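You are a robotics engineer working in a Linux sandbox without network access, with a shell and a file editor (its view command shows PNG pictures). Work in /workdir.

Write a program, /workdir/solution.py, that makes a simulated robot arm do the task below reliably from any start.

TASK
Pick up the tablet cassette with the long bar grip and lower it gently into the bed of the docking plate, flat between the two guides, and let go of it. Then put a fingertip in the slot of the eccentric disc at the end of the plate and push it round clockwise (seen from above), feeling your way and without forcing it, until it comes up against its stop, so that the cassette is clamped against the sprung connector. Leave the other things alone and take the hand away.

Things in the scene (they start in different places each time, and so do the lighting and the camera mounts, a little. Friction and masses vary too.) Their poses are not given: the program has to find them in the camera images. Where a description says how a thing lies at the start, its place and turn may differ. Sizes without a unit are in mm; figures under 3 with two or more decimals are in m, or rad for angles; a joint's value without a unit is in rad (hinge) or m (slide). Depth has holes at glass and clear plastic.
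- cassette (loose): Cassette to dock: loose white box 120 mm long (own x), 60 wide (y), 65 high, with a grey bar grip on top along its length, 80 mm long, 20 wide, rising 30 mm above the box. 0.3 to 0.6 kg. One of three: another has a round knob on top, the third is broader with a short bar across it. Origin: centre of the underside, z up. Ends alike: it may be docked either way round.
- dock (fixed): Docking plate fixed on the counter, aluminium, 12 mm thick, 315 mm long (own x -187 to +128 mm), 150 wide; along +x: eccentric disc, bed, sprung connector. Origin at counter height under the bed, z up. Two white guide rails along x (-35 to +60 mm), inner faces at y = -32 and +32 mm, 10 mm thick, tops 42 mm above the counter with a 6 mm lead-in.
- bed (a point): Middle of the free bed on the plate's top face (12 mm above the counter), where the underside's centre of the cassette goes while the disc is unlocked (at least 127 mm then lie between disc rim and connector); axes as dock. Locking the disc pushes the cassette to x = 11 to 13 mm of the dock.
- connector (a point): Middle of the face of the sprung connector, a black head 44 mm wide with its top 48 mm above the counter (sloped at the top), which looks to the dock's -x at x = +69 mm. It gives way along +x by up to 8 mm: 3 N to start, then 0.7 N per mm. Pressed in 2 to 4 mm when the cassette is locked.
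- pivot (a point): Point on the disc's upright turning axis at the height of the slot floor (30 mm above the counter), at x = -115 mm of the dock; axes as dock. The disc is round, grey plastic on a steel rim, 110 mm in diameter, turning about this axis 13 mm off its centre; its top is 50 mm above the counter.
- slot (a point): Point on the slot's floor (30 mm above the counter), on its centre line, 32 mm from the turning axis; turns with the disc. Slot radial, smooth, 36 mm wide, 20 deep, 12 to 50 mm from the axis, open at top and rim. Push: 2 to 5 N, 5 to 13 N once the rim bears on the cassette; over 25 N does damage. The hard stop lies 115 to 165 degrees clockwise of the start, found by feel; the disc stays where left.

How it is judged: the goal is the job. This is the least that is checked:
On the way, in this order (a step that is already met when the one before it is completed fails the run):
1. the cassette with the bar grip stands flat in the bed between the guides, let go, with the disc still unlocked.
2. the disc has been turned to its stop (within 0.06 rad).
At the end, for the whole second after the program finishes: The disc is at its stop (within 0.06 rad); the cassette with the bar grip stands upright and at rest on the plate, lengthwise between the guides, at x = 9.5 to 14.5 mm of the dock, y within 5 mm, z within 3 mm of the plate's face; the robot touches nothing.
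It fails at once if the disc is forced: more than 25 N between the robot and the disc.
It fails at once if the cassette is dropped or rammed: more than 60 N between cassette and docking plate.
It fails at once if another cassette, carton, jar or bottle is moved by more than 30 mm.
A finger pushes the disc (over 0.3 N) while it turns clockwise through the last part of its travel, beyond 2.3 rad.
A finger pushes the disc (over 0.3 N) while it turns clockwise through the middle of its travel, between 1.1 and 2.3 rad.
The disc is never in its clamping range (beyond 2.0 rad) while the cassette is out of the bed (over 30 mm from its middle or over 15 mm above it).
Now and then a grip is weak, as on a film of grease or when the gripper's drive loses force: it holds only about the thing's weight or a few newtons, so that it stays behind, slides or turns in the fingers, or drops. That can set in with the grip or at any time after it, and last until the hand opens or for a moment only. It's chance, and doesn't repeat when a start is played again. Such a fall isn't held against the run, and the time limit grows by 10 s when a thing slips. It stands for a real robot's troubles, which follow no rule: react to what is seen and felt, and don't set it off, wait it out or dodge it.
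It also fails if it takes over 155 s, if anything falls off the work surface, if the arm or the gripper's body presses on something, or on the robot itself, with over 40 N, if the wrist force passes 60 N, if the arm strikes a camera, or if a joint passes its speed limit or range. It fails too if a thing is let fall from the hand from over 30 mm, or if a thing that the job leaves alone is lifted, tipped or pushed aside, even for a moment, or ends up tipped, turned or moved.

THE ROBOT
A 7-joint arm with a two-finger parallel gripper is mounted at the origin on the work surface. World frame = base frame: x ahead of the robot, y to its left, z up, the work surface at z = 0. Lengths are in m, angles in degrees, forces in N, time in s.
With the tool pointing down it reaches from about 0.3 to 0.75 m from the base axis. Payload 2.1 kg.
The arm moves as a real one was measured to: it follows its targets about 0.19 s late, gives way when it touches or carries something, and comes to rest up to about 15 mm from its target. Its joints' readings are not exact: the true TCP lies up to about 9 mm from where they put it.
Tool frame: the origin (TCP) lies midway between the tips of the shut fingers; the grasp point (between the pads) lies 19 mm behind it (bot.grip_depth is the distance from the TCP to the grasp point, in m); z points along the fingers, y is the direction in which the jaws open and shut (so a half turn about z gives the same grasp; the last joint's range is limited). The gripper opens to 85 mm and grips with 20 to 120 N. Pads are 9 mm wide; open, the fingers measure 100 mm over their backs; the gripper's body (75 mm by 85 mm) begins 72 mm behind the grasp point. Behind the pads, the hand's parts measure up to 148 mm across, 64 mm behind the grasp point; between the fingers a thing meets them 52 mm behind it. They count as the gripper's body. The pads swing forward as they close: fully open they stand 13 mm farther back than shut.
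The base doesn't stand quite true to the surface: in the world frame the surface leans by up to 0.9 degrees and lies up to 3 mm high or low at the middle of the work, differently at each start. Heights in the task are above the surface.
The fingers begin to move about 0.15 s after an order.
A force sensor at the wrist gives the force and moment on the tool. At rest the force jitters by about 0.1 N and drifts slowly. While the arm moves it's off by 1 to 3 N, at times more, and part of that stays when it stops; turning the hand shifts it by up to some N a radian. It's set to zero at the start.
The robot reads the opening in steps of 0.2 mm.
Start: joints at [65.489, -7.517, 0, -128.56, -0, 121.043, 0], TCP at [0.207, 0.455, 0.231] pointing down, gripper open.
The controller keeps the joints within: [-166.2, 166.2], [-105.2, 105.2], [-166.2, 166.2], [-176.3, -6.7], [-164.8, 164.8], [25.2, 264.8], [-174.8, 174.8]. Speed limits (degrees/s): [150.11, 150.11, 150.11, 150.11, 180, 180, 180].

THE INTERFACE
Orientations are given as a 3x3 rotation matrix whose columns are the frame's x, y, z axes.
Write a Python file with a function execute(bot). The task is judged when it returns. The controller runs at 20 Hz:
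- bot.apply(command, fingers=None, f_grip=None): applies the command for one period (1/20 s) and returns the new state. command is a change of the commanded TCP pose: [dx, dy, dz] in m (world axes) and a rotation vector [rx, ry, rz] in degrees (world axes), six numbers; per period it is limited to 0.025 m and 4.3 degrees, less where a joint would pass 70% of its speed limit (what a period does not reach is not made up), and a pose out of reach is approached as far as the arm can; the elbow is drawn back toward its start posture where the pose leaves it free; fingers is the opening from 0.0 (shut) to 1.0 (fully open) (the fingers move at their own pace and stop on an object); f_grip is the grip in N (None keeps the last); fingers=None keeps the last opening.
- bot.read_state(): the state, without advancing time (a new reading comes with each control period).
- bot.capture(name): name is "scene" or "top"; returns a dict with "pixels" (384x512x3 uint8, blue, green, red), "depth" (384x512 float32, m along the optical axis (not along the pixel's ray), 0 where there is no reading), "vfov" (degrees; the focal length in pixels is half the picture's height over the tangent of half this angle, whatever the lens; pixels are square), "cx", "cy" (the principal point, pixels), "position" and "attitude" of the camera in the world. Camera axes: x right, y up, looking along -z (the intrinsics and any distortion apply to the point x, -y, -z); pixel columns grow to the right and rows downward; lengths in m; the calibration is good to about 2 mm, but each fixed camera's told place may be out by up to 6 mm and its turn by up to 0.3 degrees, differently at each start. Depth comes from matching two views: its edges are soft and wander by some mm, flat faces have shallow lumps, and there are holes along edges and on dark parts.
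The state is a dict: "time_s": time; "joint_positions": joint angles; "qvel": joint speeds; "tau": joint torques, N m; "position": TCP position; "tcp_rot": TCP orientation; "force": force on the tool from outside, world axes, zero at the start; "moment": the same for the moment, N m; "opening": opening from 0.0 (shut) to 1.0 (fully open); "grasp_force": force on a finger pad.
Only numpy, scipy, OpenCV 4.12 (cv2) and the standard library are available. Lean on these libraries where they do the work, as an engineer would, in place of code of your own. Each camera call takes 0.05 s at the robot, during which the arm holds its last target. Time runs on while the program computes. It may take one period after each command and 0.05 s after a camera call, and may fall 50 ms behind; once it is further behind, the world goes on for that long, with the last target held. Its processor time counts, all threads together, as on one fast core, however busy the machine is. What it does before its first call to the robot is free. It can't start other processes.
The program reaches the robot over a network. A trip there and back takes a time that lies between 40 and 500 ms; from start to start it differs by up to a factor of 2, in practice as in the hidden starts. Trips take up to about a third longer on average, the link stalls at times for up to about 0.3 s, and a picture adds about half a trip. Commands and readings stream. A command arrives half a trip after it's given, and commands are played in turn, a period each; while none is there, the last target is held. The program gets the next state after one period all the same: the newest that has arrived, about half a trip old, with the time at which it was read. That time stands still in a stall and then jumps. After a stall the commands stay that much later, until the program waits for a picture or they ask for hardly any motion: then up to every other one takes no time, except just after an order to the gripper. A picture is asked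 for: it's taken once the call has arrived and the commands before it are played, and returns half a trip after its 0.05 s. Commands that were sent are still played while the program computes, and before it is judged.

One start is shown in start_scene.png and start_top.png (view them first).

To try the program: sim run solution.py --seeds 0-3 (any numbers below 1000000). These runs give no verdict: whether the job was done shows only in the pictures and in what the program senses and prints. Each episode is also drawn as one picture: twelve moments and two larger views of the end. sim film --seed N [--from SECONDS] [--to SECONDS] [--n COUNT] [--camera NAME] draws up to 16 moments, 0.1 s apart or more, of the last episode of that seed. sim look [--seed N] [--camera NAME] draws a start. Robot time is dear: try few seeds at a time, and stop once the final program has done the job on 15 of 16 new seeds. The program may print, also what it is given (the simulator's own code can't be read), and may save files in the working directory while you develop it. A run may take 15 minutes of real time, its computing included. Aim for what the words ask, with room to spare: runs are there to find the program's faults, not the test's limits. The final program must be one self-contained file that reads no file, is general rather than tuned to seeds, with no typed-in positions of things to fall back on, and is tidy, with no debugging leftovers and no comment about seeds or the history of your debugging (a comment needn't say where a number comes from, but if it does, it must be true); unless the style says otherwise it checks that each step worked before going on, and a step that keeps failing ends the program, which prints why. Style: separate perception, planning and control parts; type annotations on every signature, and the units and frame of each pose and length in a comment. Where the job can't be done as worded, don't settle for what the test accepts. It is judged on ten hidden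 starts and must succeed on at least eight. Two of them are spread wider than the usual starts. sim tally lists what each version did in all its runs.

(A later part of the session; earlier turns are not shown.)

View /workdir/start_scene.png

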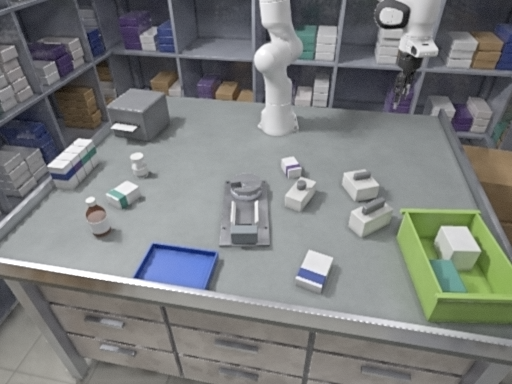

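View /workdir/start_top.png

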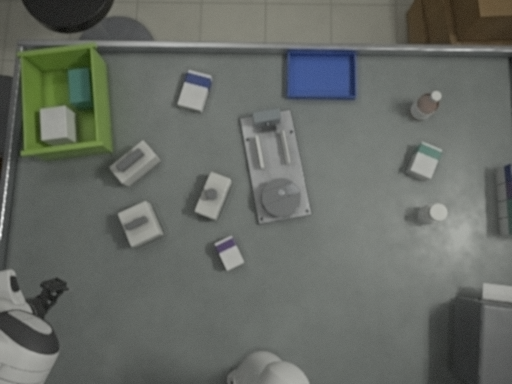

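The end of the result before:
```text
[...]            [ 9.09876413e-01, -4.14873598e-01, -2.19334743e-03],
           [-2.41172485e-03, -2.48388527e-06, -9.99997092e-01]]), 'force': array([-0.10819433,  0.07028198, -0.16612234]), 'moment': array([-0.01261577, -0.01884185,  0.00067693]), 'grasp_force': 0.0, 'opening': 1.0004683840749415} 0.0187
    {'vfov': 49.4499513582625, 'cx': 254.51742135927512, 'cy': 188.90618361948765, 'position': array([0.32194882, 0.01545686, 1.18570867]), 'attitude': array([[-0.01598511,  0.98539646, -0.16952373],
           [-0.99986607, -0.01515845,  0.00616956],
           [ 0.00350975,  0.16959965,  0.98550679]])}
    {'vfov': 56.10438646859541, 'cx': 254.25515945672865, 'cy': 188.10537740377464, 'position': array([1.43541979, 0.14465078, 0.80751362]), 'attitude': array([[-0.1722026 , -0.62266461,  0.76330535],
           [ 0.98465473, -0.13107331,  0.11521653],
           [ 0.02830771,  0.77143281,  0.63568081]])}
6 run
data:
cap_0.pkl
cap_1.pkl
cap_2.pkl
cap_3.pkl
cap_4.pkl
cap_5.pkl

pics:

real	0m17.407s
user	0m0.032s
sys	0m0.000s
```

```bash
cd /workdir; cat > v.py <<'E'
import pickle,numpy as np,cv2
def cloud(c):
    d=c['depth'];f=192/np.tan(np.radians(c['vfov'])/2)
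    v,u=np.mgrid[:384,:512]
    p=np.stack([(u-c['cx'])/f*d,-(v-c['cy'])/f*d,-d],-1)
    return p@c['attitude'].T+c['position']
if __name__=='__main__':
  rows=[]
  for i in range(6):
    o=pickle.load(open(f'data/cap_{i}.pkl','rb'))
    rows.append(np.hstack([o['top'][0]['pixels'],o['scene'][0]['pixels']]))
  cv2.imwrite('a.png',np.hstack([np.vstack(rows[:3]),np.vstack(rows[3:])]))
  o=pickle.load(open(f'data/cap_0.pkl','rb'))
  ims=[]
  for n in('top','scene'):
    P=cloud(o[n][0]);z=P[...,2]
    im=cv2.applyColorMap(np.clip((z+.02)/.13*255,0,255).astype('u1'),cv2.COLORMAP_TURBO);im[o[n][0]['depth']==0]=0
    ims.append(cv2.resize(im,None,fx=2,fy=2,interpolation=0))
    D=np.array([c['depth'] for c in o[n]]);ok=(D>0).all(0);print(n,np.median(D.std(0)[ok]),ok.mean(),(D>0).mean())
  cv2.imwrite('b.png',np.hstack(ims))
E
python3 v.py; python3 -c "import matplotlib" 
```

View /workdir/a.png

View /workdir/b.png

```text
top 0.0021521533 0.9412892659505209 0.9720062255859375
scene 0.0027657687 0.908111572265625 0.9504536946614583
Traceback (most recent call last):
  File "<string>", line 1, in <module>
    import matplotlib
ModuleNotFoundError: No module named 'matplotlib'
```

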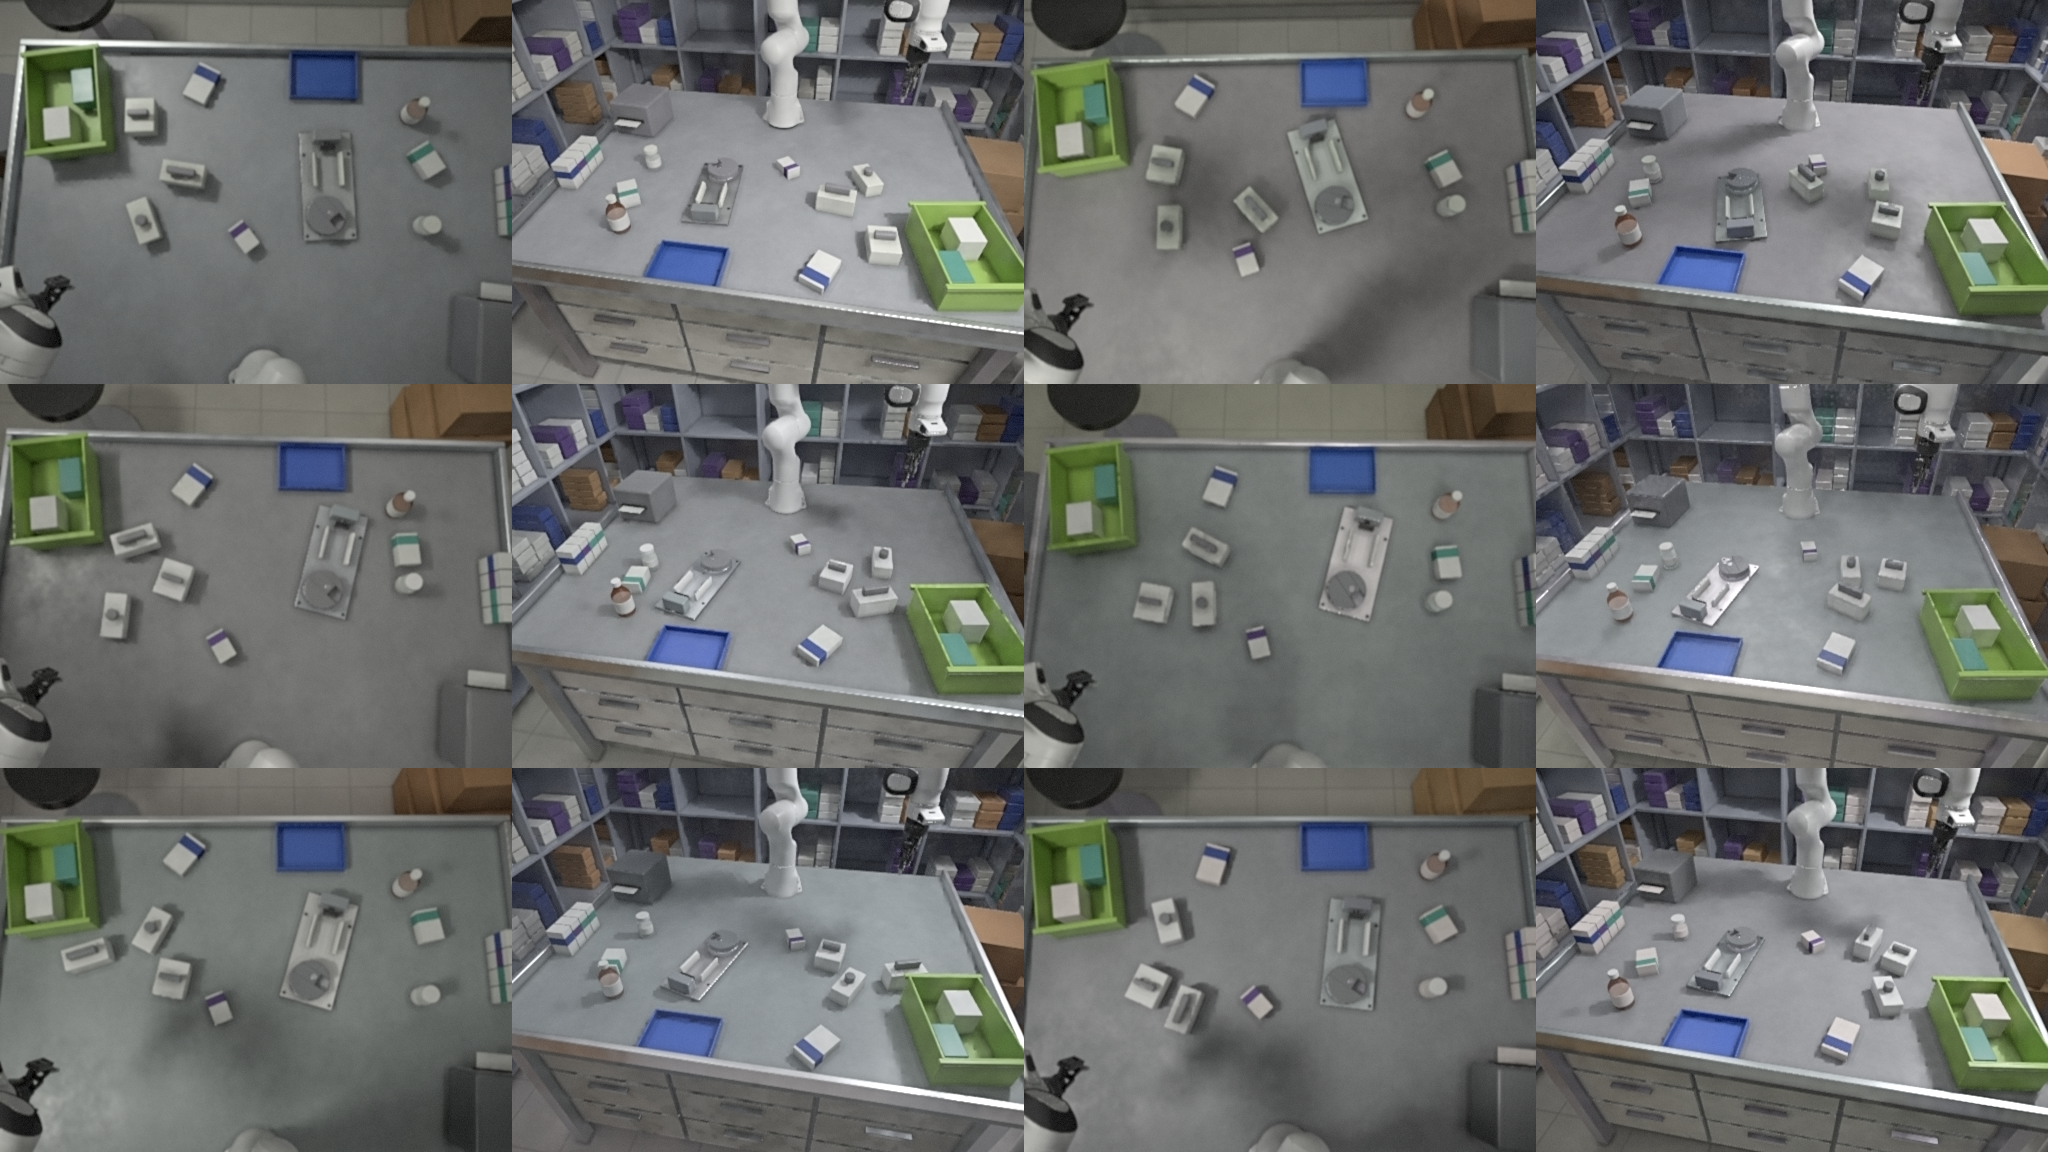

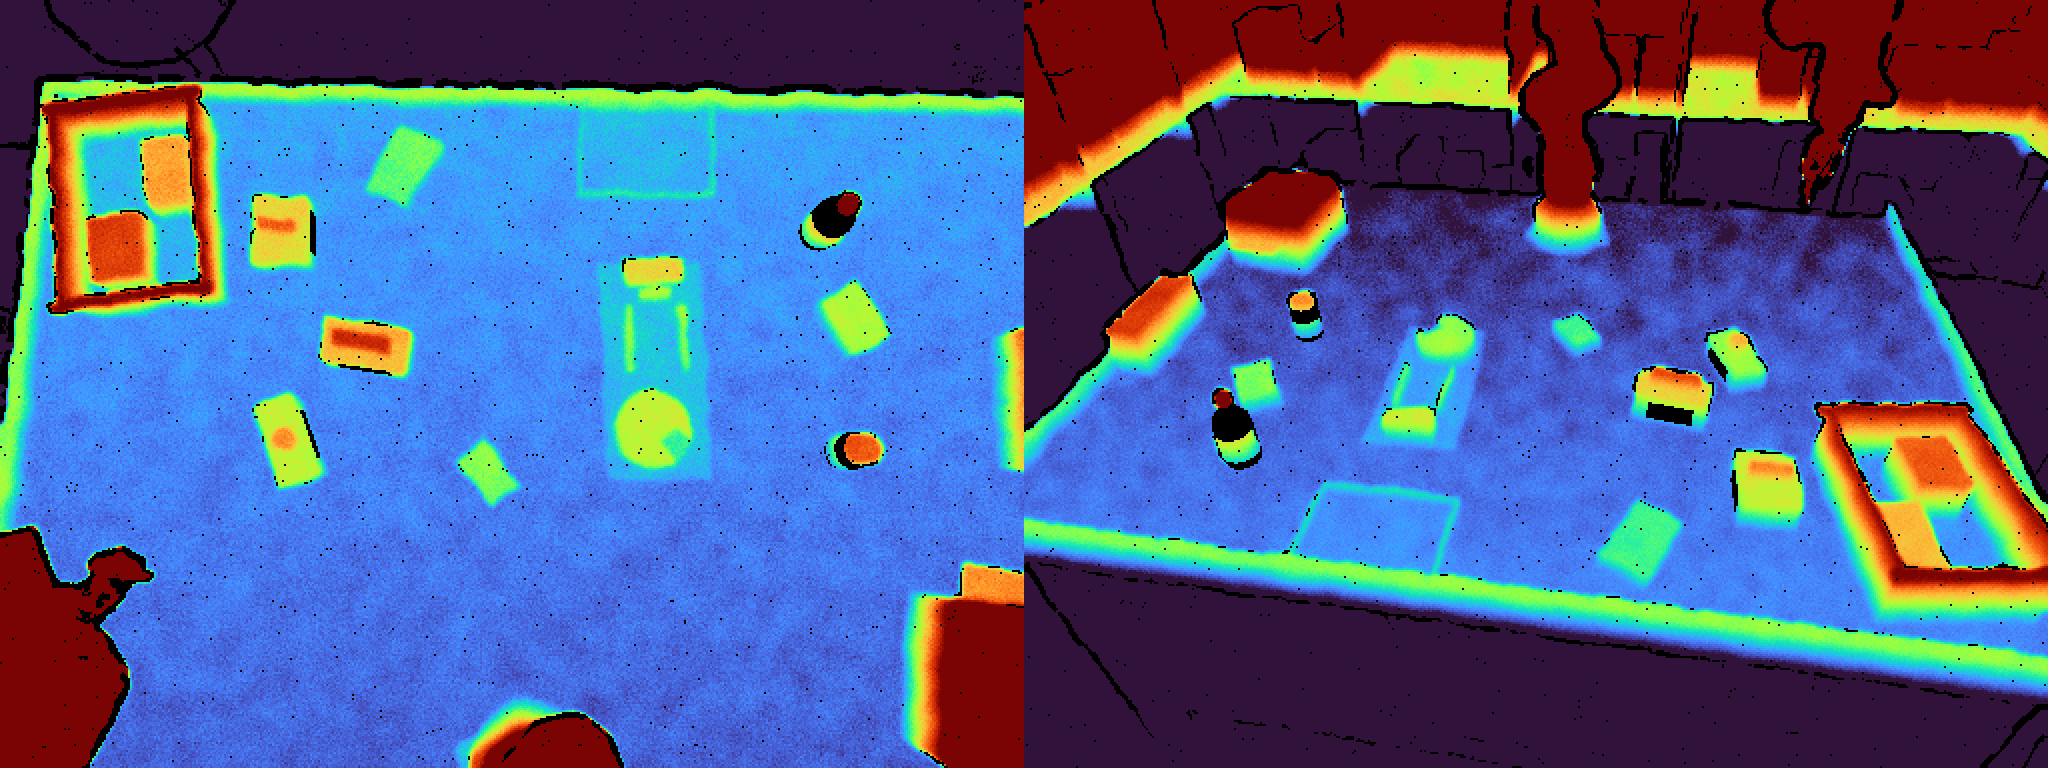

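```bash
cd /workdir; cat > v2.py <<'E'
from v import *
rows=[]
for i,(u,v) in zip([0,1,2,3],[(328,185),(303,175),(330,178),(330,180)]):
    o=pickle.load(open(f'data/cap_{i}.pkl','rb'))
    px=np.mean([c['pixels'] for c in o['top']],0).astype('u1')
    D=np.array([c['depth'] for c in o['top']]);d=D.sum(0)/np.maximum((D>0).sum(0),1)
    c=dict(o['top'][0]);c['depth']=d;z=cloud(c)[...,2]
    z0=np.median(z[v-70:v+70,u-55:u+55])
    im=cv2.applyColorMap(np.clip((z-z0+.005)/.07*255,0,255).astype('u1'),cv2.COLORMAP_TURBO);im[d==0]=0
    s=np.s_[v-68:v+68,u-48:u+48]
    rows.append(np.vstack([cv2.resize(px[s],None,fx=5,fy=5,interpolation=cv2.INTER_CUBIC),cv2.resize(im[s],None,fx=5,fy=5,interpolation=0)]))
cv2.imwrite('a.png',np.hstack(rows))
E
python3 v2.py; sim look --seed 0 --camera scene; ls pics; sim look --seed 0 --camera x
```

View /workdir/a.png

```text
picture: /workdir/pics/look_1.png
look_1.png
refused: cameras: scene, top
```

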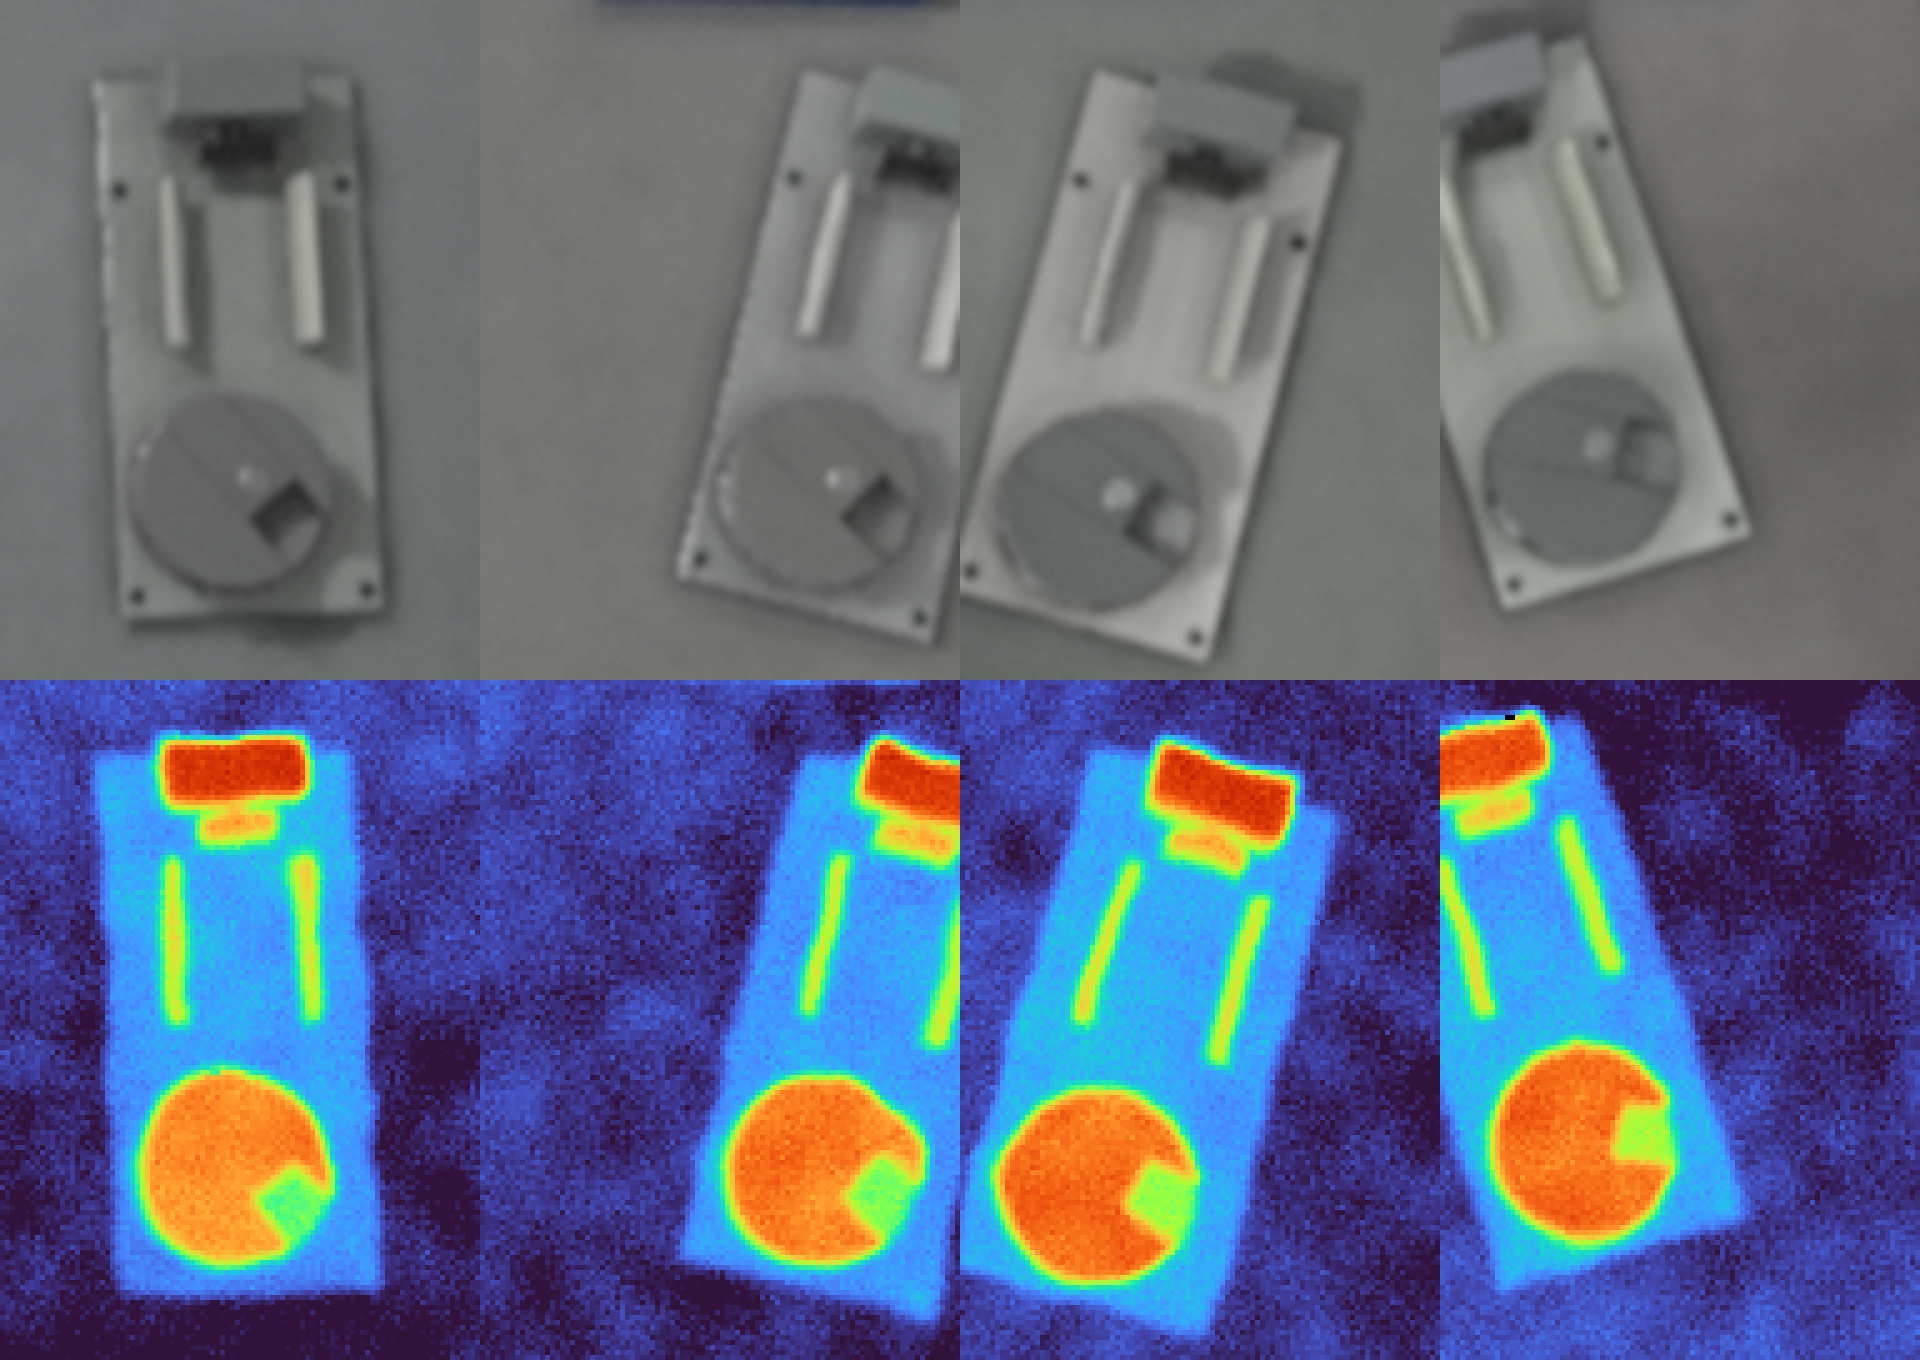

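```bash
cd /workdir; cat > p_head.py <<'E'
"""Dock the bar-grip cassette and clamp it with the eccentric disc.

Units are m, rad, N and s unless a comment says otherwise. Frames:
  world    the robot's base frame;
  counter  the world frame levelled on the counter: z = 0 on its surface, z up;
  dock, cassette  the things' own frames, as the task gives them;
  disc     origin on the turning axis at counter height, x along the slot, z up;
  tool     origin at the TCP, z along the fingers, y along the jaws' travel.
A pose is a 4x4 matrix that takes points of the named thing into the counter frame.
"""
from __future__ import annotations

from collections import deque
from dataclasses import dataclass, replace
from typing import Any, Callable, Sequence

import cv2
import numpy as np
from scipy import ndimage, optimize
from scipy.spatial.transform import Rotation

Array = np.ndarray


class StepFailed(Exception):
    """A step did not do what it should; the message says why."""


# ---------------------------------------------------------------- geometry

def make_pose(position: Sequence[float], yaw: float = 0.0) -> Array:
    """Upright pose at `position` (m), turned by `yaw` (rad) about z."""
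    pose = np.eye(4)
    pose[:2, :2] = [[np.cos(yaw), -np.sin(yaw)], [np.sin(yaw), np.cos(yaw)]]
    pose[:3, 3] = position
    return pose


def transform(pose: Array, points: Sequence[float] | Array) -> Array:
    """Points (..., 3; m) of the pose's own frame, in its parent frame."""
    return np.asarray(points) @ pose[:3, :3].T + pose[:3, 3]


def yaw_of(pose: Array) -> float:
    """Heading (rad) of the pose's x axis in its parent frame."""
    return float(np.arctan2(pose[1, 0], pose[0, 0]))


def tilt_of(pose: Array) -> float:
    """Angle (rad) between the pose's z axis and its parent's."""
    return float(np.arccos(np.clip(pose[2, 2], -1.0, 1.0)))


def wrap(angle: float, period: float = 2 * np.pi) -> float:
    """`angle` (rad) brought within half a period of zero."""
    return (angle + period / 2) % period - period / 2


@dataclass(frozen=True)
class Solid:
    """A box in its thing's frame (m), optionally cut to an upright cylinder (x, y, radius)."""
    low: tuple[float, float, float]
    high: tuple[float, float, float]
    cylinder: tuple[float, float, float] | None = None


BOX_LENGTH, BOX_WIDTH, BOX_TOP, BAR_TOP, BAR_WIDTH = 0.120, 0.060, 0.065, 0.095, 0.020  # m, cassette frame
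PLATE_TOP, RAIL_TOP, SLOT_FLOOR, DISC_TOP = 0.012, 0.042, 0.030, 0.050  # m above the counter
PIVOT_X, CONNECTOR_X = -0.115, 0.069  # m, dock frame
DISC_RIM = (0.0, -0.013, 0.055)  # centre and radius, m, disc frame
SLOT_START, SLOT_HALF_WIDTH = 0.012, 0.018  # m, disc frame

CASSETTE = (
    Solid((-0.060, -0.030, 0.0), (0.060, 0.030, BOX_TOP)),
    Solid((-0.040, -0.010, BOX_TOP), (0.040, 0.010, BAR_TOP)),
)
DOCK = (
    Solid((-0.187, -0.075, 0.0), (0.128, 0.075, PLATE_TOP)),
    Solid((-0.035, 0.034, 0.0), (0.060, 0.042, RAIL_TOP - 0.001)),
    Solid((-0.035, -0.042, 0.0), (0.060, -0.034, RAIL_TOP - 0.001)),
    Solid((CONNECTOR_X, -0.022, 0.020), (0.085, 0.022, 0.047)),
    Solid((0.092, -0.040, 0.0), (0.126, 0.040, 0.060)),
)
DISC = (
    Solid((-0.07, -0.07, PLATE_TOP), (0.07, 0.07, SLOT_FLOOR), DISC_RIM),
    Solid((-0.07, -0.07, SLOT_FLOOR), (SLOT_START, 0.07, DISC_TOP), DISC_RIM),
    Solid((-0.07, SLOT_HALF_WIDTH, SLOT_FLOOR), (0.07, 0.07, DISC_TOP), DISC_RIM),
    Solid((-0.07, -0.07, SLOT_FLOOR), (0.07, -SLOT_HALF_WIDTH, DISC_TOP), DISC_RIM),
)
Model = list[tuple[Sequence[Solid], Array]]  # shapes, each with its pose


def dock_model(dock: Array, slot_angle: float) -> Model:
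    """The dock at its pose, with the slot at `slot_angle` (rad, dock frame)."""
    return [(DOCK, dock), (DISC, dock @ make_pose((PIVOT_X, 0.0, 0.0), slot_angle))]


E
cat > p_perc.py <<'E'
# -------------------------------------------------------------- perception

WORK_LOW, WORK_HIGH = np.array([0.10, -0.65]), np.array([0.90, 0.65])  # searched area, m, counter frame
CELL = 0.003  # side of a height-map cell, m
DEPTH_BLUR = 1.0  # softness of depth edges, pixels


@dataclass(frozen=True)
class View:
    """A depth picture (m along the optical axis, NaN in holes) and the camera that took it."""
    depth: Array
    grey: Array
    focal: float  # pixels
    centre: Array  # principal point, pixels
    pose: Array  # of the camera

    def rays(self, cols: Array, rows: Array) -> Array:
        """Directions (counter frame) through pixels, scaled to unit depth."""
        local = np.stack([cols - self.centre[0], self.centre[1] - rows, np.full(cols.shape, -self.focal)], -1)
        return local / self.focal @ self.pose[:3, :3].T

    def points(self) -> Array:
        """The point (m, counter frame) seen in each pixel."""
        rows, cols = np.indices(self.depth.shape)
        return self.pose[:3, 3] + self.rays(cols, rows) * self.depth[..., None]

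    def project(self, points: Array) -> Array:
        """Column and row at which points (m, counter frame) appear."""
        local = transform(np.linalg.inv(self.pose), points)
        return self.centre + self.focal * local[..., :2] * [1, -1] / -local[..., 2:]


def make_view(pictures: Sequence[dict[str, Any]], correction: Array) -> View:
    """Mean of one camera's pictures; `correction` takes its told world pose into the counter frame."""
    first = pictures[0]
    depths = np.array([p["depth"] for p in pictures])
    count = (depths > 0).sum(0)
    depth = np.where(count > 0, depths.sum(0) / np.maximum(count, 1), np.nan)
    grey = np.mean([cv2.cvtColor(p["pixels"], cv2.COLOR_BGR2GRAY) for p in pictures], axis=0)
    told = make_pose(first["position"])
    told[:3, :3] = first["attitude"]
    focal = depth.shape[0] / 2 / np.tan(np.radians(first["vfov"]) / 2)
    return View(depth, grey, focal, np.array([first["cx"], first["cy"]]), correction @ told)


def level_on_counter(view: View) -> Array:
    """Motion that lays the counter, as a world-frame view shows it, on z = 0."""
    points = view.points()[::3, ::3].reshape(-1, 3)
    middle = (WORK_LOW + WORK_HIGH) / 2
    points = points[(np.abs(points[:, :2] - middle) < (0.3, 0.5)).all(1)]
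    design = np.c_[points[:, :2] - middle, np.ones(len(points))]
    plane = np.array([0.0, 0.0, np.median(points[:, 2])])
    for band in (0.02, 0.01, 0.006, 0.005):
        near = np.abs(design @ plane - points[:, 2]) < band
        plane = np.linalg.lstsq(design[near], points[near, 2], rcond=None)[0]
    turn = np.eye(4)
    turn[:3, :3] = Rotation.from_rotvec([-plane[1], plane[0], 0.0]).as_matrix()
    return make_pose((*middle, 0.0)) @ turn @ make_pose((*-middle, -plane[2]))


def cast(model: Model, origin: Array, rays: Array) -> Array:
    """Depth at which rays (n, 3) from `origin` (m, counter frame) meet the model or the counter."""
    depth = -origin[2] / rays[:, 2]
    for solids, pose in model:
        start = transform(np.linalg.inv(pose), origin)
        way = pose[:3, :3].T @ rays.T
        way[np.abs(way) < 1e-9] = 1e-9
        for solid in solids:
            one = (solid.low - start)[:, None] / way
            other = (solid.high - start)[:, None] / way
            enter, leave = np.minimum(one, other).max(0), np.maximum(one, other).min(0)
            if solid.cylinder:
                offset = start[:2] - solid.cylinder[:2]
                norm = way[0] ** 2 + way[1] ** 2
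                closest = -(offset @ way[:2]) / norm
                half = np.sqrt(np.maximum(closest ** 2 - (offset @ offset - solid.cylinder[2] ** 2) / norm, 0.0))
                enter, leave = np.maximum(enter, closest - half), np.minimum(leave, closest + half)
            depth = np.where((enter < leave) & (enter < depth), enter, depth)
    return depth


class Patch:
    """The part of a view around a model, for comparing the model with what is seen."""

    def __init__(self, view: View, model: Model, fixed: Model) -> None:
        corners = [transform(pose, np.array(np.meshgrid(*zip(s.low, s.high))).reshape(3, -1).T)
                   for solids, pose in model for s in solids]
        pixels = view.project(np.vstack(corners))
        size = view.depth.shape[::-1]
        low = np.clip(pixels.min(0) - 7, 0, size).astype(int)
        high = np.clip(pixels.max(0) + 8, 0, size).astype(int)
        if (high - low).min() < 8:
            raise StepFailed("a thing is outside the camera's view")
        rows, cols = np.mgrid[low[1]:high[1], low[0]:high[0]]
        self.seen = view.depth[rows, cols]
        # Jitter keeps straight edges from snapping to the pixel grid.
        jitter = np.random.default_rng(0).uniform(-0.5, 0.5, (2, *rows.shape))
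        self.rays = view.rays(cols + jitter[0], rows + jitter[1]).reshape(-1, 3)
        self.origin = view.pose[:3, 3]
        self.behind = cast(fixed, self.origin, self.rays)

    def error(self, model: Model) -> Array:
        """Modelled less seen depth (m) per pixel; zero in holes."""
        depth = np.minimum(cast(model, self.origin, self.rays), self.behind).reshape(self.seen.shape)
        return np.nan_to_num(cv2.GaussianBlur(depth, (0, 0), DEPTH_BLUR) - self.seen).ravel()

    def agreement(self, model: Model) -> float:
        """Share of the model's inner pixels in which the seen depth bears it out."""
        covered = (cast(model, self.origin, self.rays) < self.behind - 0.005).reshape(self.seen.shape)
        inner = (ndimage.binary_erosion(covered) & np.isfinite(self.seen)).ravel()
        return float(np.mean(np.abs(self.error(model)[inner]) < 0.008)) if inner.sum() > 30 else 0.0


def fit_model(views: Sequence[View], build: Callable[[Array], Model], steps: Sequence[float],
              fixed: Model) -> tuple[Array, float]:
    """Parameters of `build`, near zero, that best explain the views, and the best view's agreement.

    `steps` holds the change of each parameter (m or rad) that moves the outline by about half a pixel.
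    """
    start = np.zeros(len(steps))
    patches = [Patch(view, build(start), fixed) for view in views]

    def error(scaled: Array) -> Array:
        model = build(scaled * steps)
        return np.concatenate([patch.error(model) for patch in patches])

    def slope(scaled: Array) -> Array:
        return np.stack([(error(scaled + d) - error(scaled - d)) / 2 for d in np.eye(len(steps))], 1)

    for scale in (0.020, 0.007):
        origin = start
        start = origin + optimize.least_squares(
            lambda d: error(origin + d), np.zeros(len(steps)), lambda d: slope(origin + d), x_scale=3.0,
            loss="cauchy", f_scale=scale, max_nfev=8, ftol=1e-3).x
    return start * steps, max(patch.agreement(build(start * steps)) for patch in patches)


def height_map(view: View) -> Array:
    """Heights (m) over the searched area; cell [i, j] lies at WORK_LOW + CELL * (i, j)."""
    points = view.points().reshape(-1, 3)
    points = points[np.isfinite(points[:, 2])]
    shape = np.round((WORK_HIGH - WORK_LOW) / CELL).astype(int)
    cells = np.round((points[:, :2] - WORK_LOW) / CELL).astype(int)
    inside = ((cells >= 0) & (cells < shape)).all(1)
    heights = np.full(shape, -1.0, np.float32)
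    np.maximum.at(heights, tuple(cells[inside].T), points[inside, 2])
    heights = np.where(heights > -1, heights, ndimage.median_filter(heights, 3))
    return np.maximum(heights, 0.0)


def match_from_above(heights: Array, model: Model, yaws: Array, margin: float) -> Array:
    """Pose on the counter at which the model, with `margin` (m) of bare counter round it, best fits a height map."""
    coarse = cv2.resize(np.minimum(heights, 0.12), None, fx=0.5, fy=0.5, interpolation=cv2.INTER_AREA)
    cell = 2 * CELL
    reach = max(np.hypot(*c[:2]) for s in model[0][0] for c in (s.low, s.high)) + margin
    half = int(reach / cell) + 1
    grid = np.moveaxis(np.mgrid[-half:half + 1, -half:half + 1] * cell, 0, -1).reshape(-1, 2)
    eye = np.array([0.0, 0.0, 100.0])
    drawn = (eye[2] * (1 - cast(model, eye, np.c_[grid, np.zeros(len(grid))] - eye))).reshape(2 * half + 1, -1)
    counted = ndimage.binary_dilation(drawn > 0.005, iterations=round(margin / cell))
    padded = np.pad(coarse, half)
    best = (np.inf, np.eye(4))
    for yaw in yaws:
        turn = cv2.getRotationMatrix2D((half, half), np.degrees(yaw), 1.0)
        template, mask = (cv2.warpAffine(a.astype(np.float32), turn, drawn.shape) for a in (drawn, counted))
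        cost = cv2.matchTemplate(padded, template, cv2.TM_SQDIFF, mask=mask)
        where = np.array(np.unravel_index(cost.argmin(), cost.shape))
        if cost.min() < best[0]:
            best = (cost.min(), make_pose((*(WORK_LOW + CELL / 2 + cell * where), 0.0), yaw))
    return best[1]


def find_slot(view: View, dock: Array) -> float:
    """The slot's direction (rad, dock frame)."""
    patch = Patch(view, dock_model(dock, 0.0)[1:], [(DOCK, dock)])
    angles = np.radians(np.arange(-180, 180, 10))
    costs = [np.minimum(np.abs(patch.error(dock_model(dock, a)[1:])), 0.02).sum() for a in angles]
    rough = angles[np.argmin(costs)]
    change, agreement = fit_model([view], lambda p: dock_model(dock, rough + p[0])[1:], [0.04], [(DOCK, dock)])
    if agreement < 0.6:
        raise StepFailed("the disc is not seen")
    return float(rough + change[0])


def refine_dock(view: View, dock: Array, slot_angle: float) -> Array:
    """The dock's pose as this view shows it, from a rough one."""
    def moved(p: Array) -> Array:
        return dock @ make_pose((p[0], p[1], 0.0), p[2])

    change, agreement = fit_model([view], lambda p: dock_model(moved(p), slot_angle), [0.0015, 0.0015, 0.012], [])
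    if agreement < 0.6:
        raise StepFailed("the docking plate is not seen")
    return moved(change)


def find_dock(view: View) -> tuple[Array, float]:
    """The dock's pose and the slot's direction (rad, dock frame) in a view from above."""
    any_disc = Solid((-0.2, -0.1, 0.0), (0.0, 0.1, DISC_TOP - 0.005), (PIVOT_X, 0.0, DISC_RIM[2]))
    dock = match_from_above(height_map(view), [(DOCK, np.eye(4)), ([any_disc], np.eye(4))],
                            np.radians(np.arange(-180, 180, 6)), 0.012)
    patch_slot = [a for a in [0.0]]
    change, _ = fit_model([view], lambda p: [(DOCK, dock @ make_pose((p[0], p[1], 0.0), p[2]))],
                          [0.0015, 0.0015, 0.012], [])
    dock = dock @ make_pose((change[0], change[1], 0.0), change[2])
    dock = refine_dock(view, dock, find_slot(view, dock))
    return dock, find_slot(view, dock)


def refine_cassette(views: Sequence[View], guess: Array, fixed: Model, upright: bool) -> tuple[Array, float]:
    """The cassette's pose, from a rough one, and how well it agrees with the views (0 to 1)."""
    middle = make_pose((0.0, 0.0, BOX_TOP / 2))

    def moved(p: Array) -> Array:
        change = make_pose(p[:3])
        change[:3, :3] = Rotation.from_rotvec((0.0, 0.0, p[3]) if upright else p[:2:-1]).as_matrix()
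        return guess @ middle @ change @ np.linalg.inv(middle)

    steps = [0.0015] * 3 + [0.03] * (1 if upright else 3)
    change, agreement = fit_model(views, lambda p: [(CASSETTE, moved(p))], steps, fixed)
    return moved(change), agreement


E
cat p_head.py p_perc.py > lib.py
cat > t1.py <<'E'
from lib import *
import pickle,time,glob
np.set_printoptions(precision=1,suppress=True,linewidth=200)
cv2.setNumThreads(1)
ims=[];HM=[]
for i in range(6):
    o=pickle.load(open(f'data/cap_{i}.pkl','rb'));t=time.process_time()
    V={}
    for n in('top','scene'):
        L=level_on_counter(make_view(o[n][:2],np.eye(4)));V[n]=make_view(o[n][:2],L)
        print(n,np.degrees(Rotation.from_matrix(L[:3,:3]).as_rotvec()).round(2).tolist(),transform(L,[.5,0,0])[2]*1e3)
    dock,sl=find_dock(V['top']);d2=refine_dock(V['scene'],dock,sl)
    c=match_from_above(height_map(V['top']),[(CASSETTE,np.eye(4))],np.radians(np.arange(0,180,10)),.012)
    c,a=refine_cassette([V['top']],c,[],True)
    sc=replace(V['scene'],pose=dock@np.linalg.inv(d2)@V['scene'].pose)
    c2,a2=refine_cassette([sc],c,[],True)
    c3,a3=refine_cassette([sc],c,[],False)
    f=lambda p:np.r_[p[:3,3]*1e3,np.degrees(yaw_of(p)),np.degrees(tilt_of(p))]
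    print(i,f(dock),f(d2),np.degrees(sl),np.degrees(find_slot(sc,dock)),'\n  ',f(c),a,f(c2),a2,f(c3),a3,time.process_time()-t)
    row=[]
    for v,d in((V['top'],dock),(sc,dock)):
        p=Patch(v,dock_model(d,sl),[]);e=p.error(dock_model(d,sl)).reshape(p.seen.shape);print(p.agreement(dock_model(d,sl)))
        row.append(cv2.resize(np.clip(128+e*1e3*8,0,255).astype('u1'),(330,450),interpolation=0))
    ims.append(np.vstack(row))
    P=transform(np.linalg.inv(dock),V['top'].points().reshape(-1,3));HM.append(P[(abs(P[:,0])<.2)&(abs(P[:,1])<.1)])
cv2.imwrite('a.png',np.hstack(ims))
P=np.vstack(HM)
s=P[abs(P[:,1])<.015]
for x in np.arange(.06,.14,.003):print(round(x*1e3),round(np.median(s[abs(s[:,0]-x)<.0015,2])*1e3),end=' | ')
s=P[abs(P[:,0]-.11)<.008];print()
for x in np.arange(-.06,.06,.003):print(round(x*1e3),round(np.median(s[abs(s[:,1]-x)<.0015,2])*1e3),end=' | ')
E
OMP_NUM_THREADS=1 python3 t1.py
```

View /workdir/a.png

```text
top [-0.05, 0.82, 0.0] -2.1164481211818016
scene [-0.16, 0.99, 0.0] 5.945974618677895
0 [ 561.2 -175.5    0.     3.4    0. ] [ 562.7 -171.7    0.     3.4    0. ] -153.62784307956883 -149.96685229797149 
   [550.  234.4  -0.4  82.3   0. ] 0.9497907949790795 [547.3 234.2  -2.   82.1   0. ] 0.9740932642487047 [545.  233.9  -1.1  81.3   3.1] 0.9828496042216359 0.7597621019999999
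0.9280247813411079
0.8626692456479691
top [-0.61, 0.3, 0.0] -2.8307314380976605
scene [-0.84, 0.18, 0.0] 6.900176171060205
1 [ 606.9 -226.6    0.   -14.2    0. ] [ 597.2 -219.6    0.   -13.9    0. ] -125.95427485628922 -122.91180108993419 
   [619.7 346.8  -1.9 108.4   0. ] 0.9489795918367347 [622.4 346.1  -0.8 111.3   0. ] 0.9642857142857143 [620.  347.5   0.  110.    3.8] 0.9593147751605996 0.727319088
0.9593542260208927
0.9156102861282144
top [-0.54, -0.03, 0.0] -1.6010932583256046
scene [-0.69, -0.19, 0.0] -10.936175650886787
2 [ 585.2 -186.4    0.   -17.3    0. ] [ 579.7 -184.6    0.   -17.4    0. ] -110.13804383931293 -107.11436270679121 
   [539.2 467.8  -3.  106.6   0. ] 0.958295557570263 [537.7 464.1  -1.7 105.6   0. ] 0.6618075801749271 [537.1 464.7  -1.  105.2   1.4] 0.6575342465753424 0.7409434620000002
0.9298119964189794
0.8957528957528957
top [-0.18, -0.83, 0.0] 5.719838129441085
scene [-0.06, -0.65, 0.0] 3.0610298871534605
3 [ 599.4 -114.3    0.    15.8    0. ] [ 607.2 -123.1    0.    15.3    0. ] -137.85026975891836 -122.41518643644828 
   [467.4  83.6  -0.2  40.2   0. ] 0.9453924914675768 [465.7  81.   -2.2  41.4   0. ] 0.945480631276901 [465.   82.6  -1.9  40.1   1.8] 0.9624277456647399 0.741554045
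0.9477583586626139
0.8981542518127884
top [0.06, -0.55, 0.0] 3.3641982898155463
scene [0.2, -0.71, 0.0] -8.315042461336363
4 [ 602.1 -204.6    0.   -14.4    0. ] [ 600.7 -206.9    0.   -13.7    0. ] -138.64278659659803 -139.83135984805966 
   [605.6 238.5  -0.6  63.6   0. ] 0.9552401746724891 [607.1 237.1  -0.7  62.1   0. ] 0.9595185995623632 [605.6 237.1  -0.8  61.5   1.2] 0.9621802002224694 0.722621856
0.9401355421686747
0.9084184572032405
top [-0.76, -0.08, 0.0] 6.407855059622399
scene [-0.53, -0.11, 0.0] -1.681050835586806
5 [ 562.  -204.6    0.    -7.2    0. ] [ 568.1 -207.3    0.    -6.7    0. ] -145.76860256526996 -120.0555622571938 
   [379.2 268.2  -1.  159.8   0. ] 0.947680157946693 [375.9 267.6  -0.9 158.6   0. ] 0.9398625429553265 [376.  266.4  -0.7 158.5   1.6] 0.9315068493150684 0.7142105260000005
0.9175561280824439
0.8596104373392135
60 12 | 63 12 | 66 12 | 69 18 | 72 32 | 75 42 | 78 43 | 81 43 | 84 41 | 87 38 | 90 41 | 93 50 | 96 55 | 99 56 | 102 56 | 105 57 | 108 57 | 111 57 | 114 57 | 117 56 | 120 54 | 123 50 | 126 46 | 129 41 | 132 34 | 135 29 | 138 22 | 
-60 11 | -57 12 | -54 14 | -51 15 | -48 23 | -45 31 | -42 41 | -39 47 | -36 54 | -33 56 | -30 57 | -27 57 | -24 57 | -21 57 | -18 57 | -15 56 | -12 56 | -9 57 | -6 57 | -3 56 | 0 57 | 3 56 | 6 57 | 9 57 | 12 57 | 15 57 | 18 57 | 21 58 | 24 57 | 27 57 | 30 57 | 33 56 | 36 54 | 39 40 | 42 19 | 45 12 | 48 11 | 51 12 | 54 12 | 57 12 |
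```

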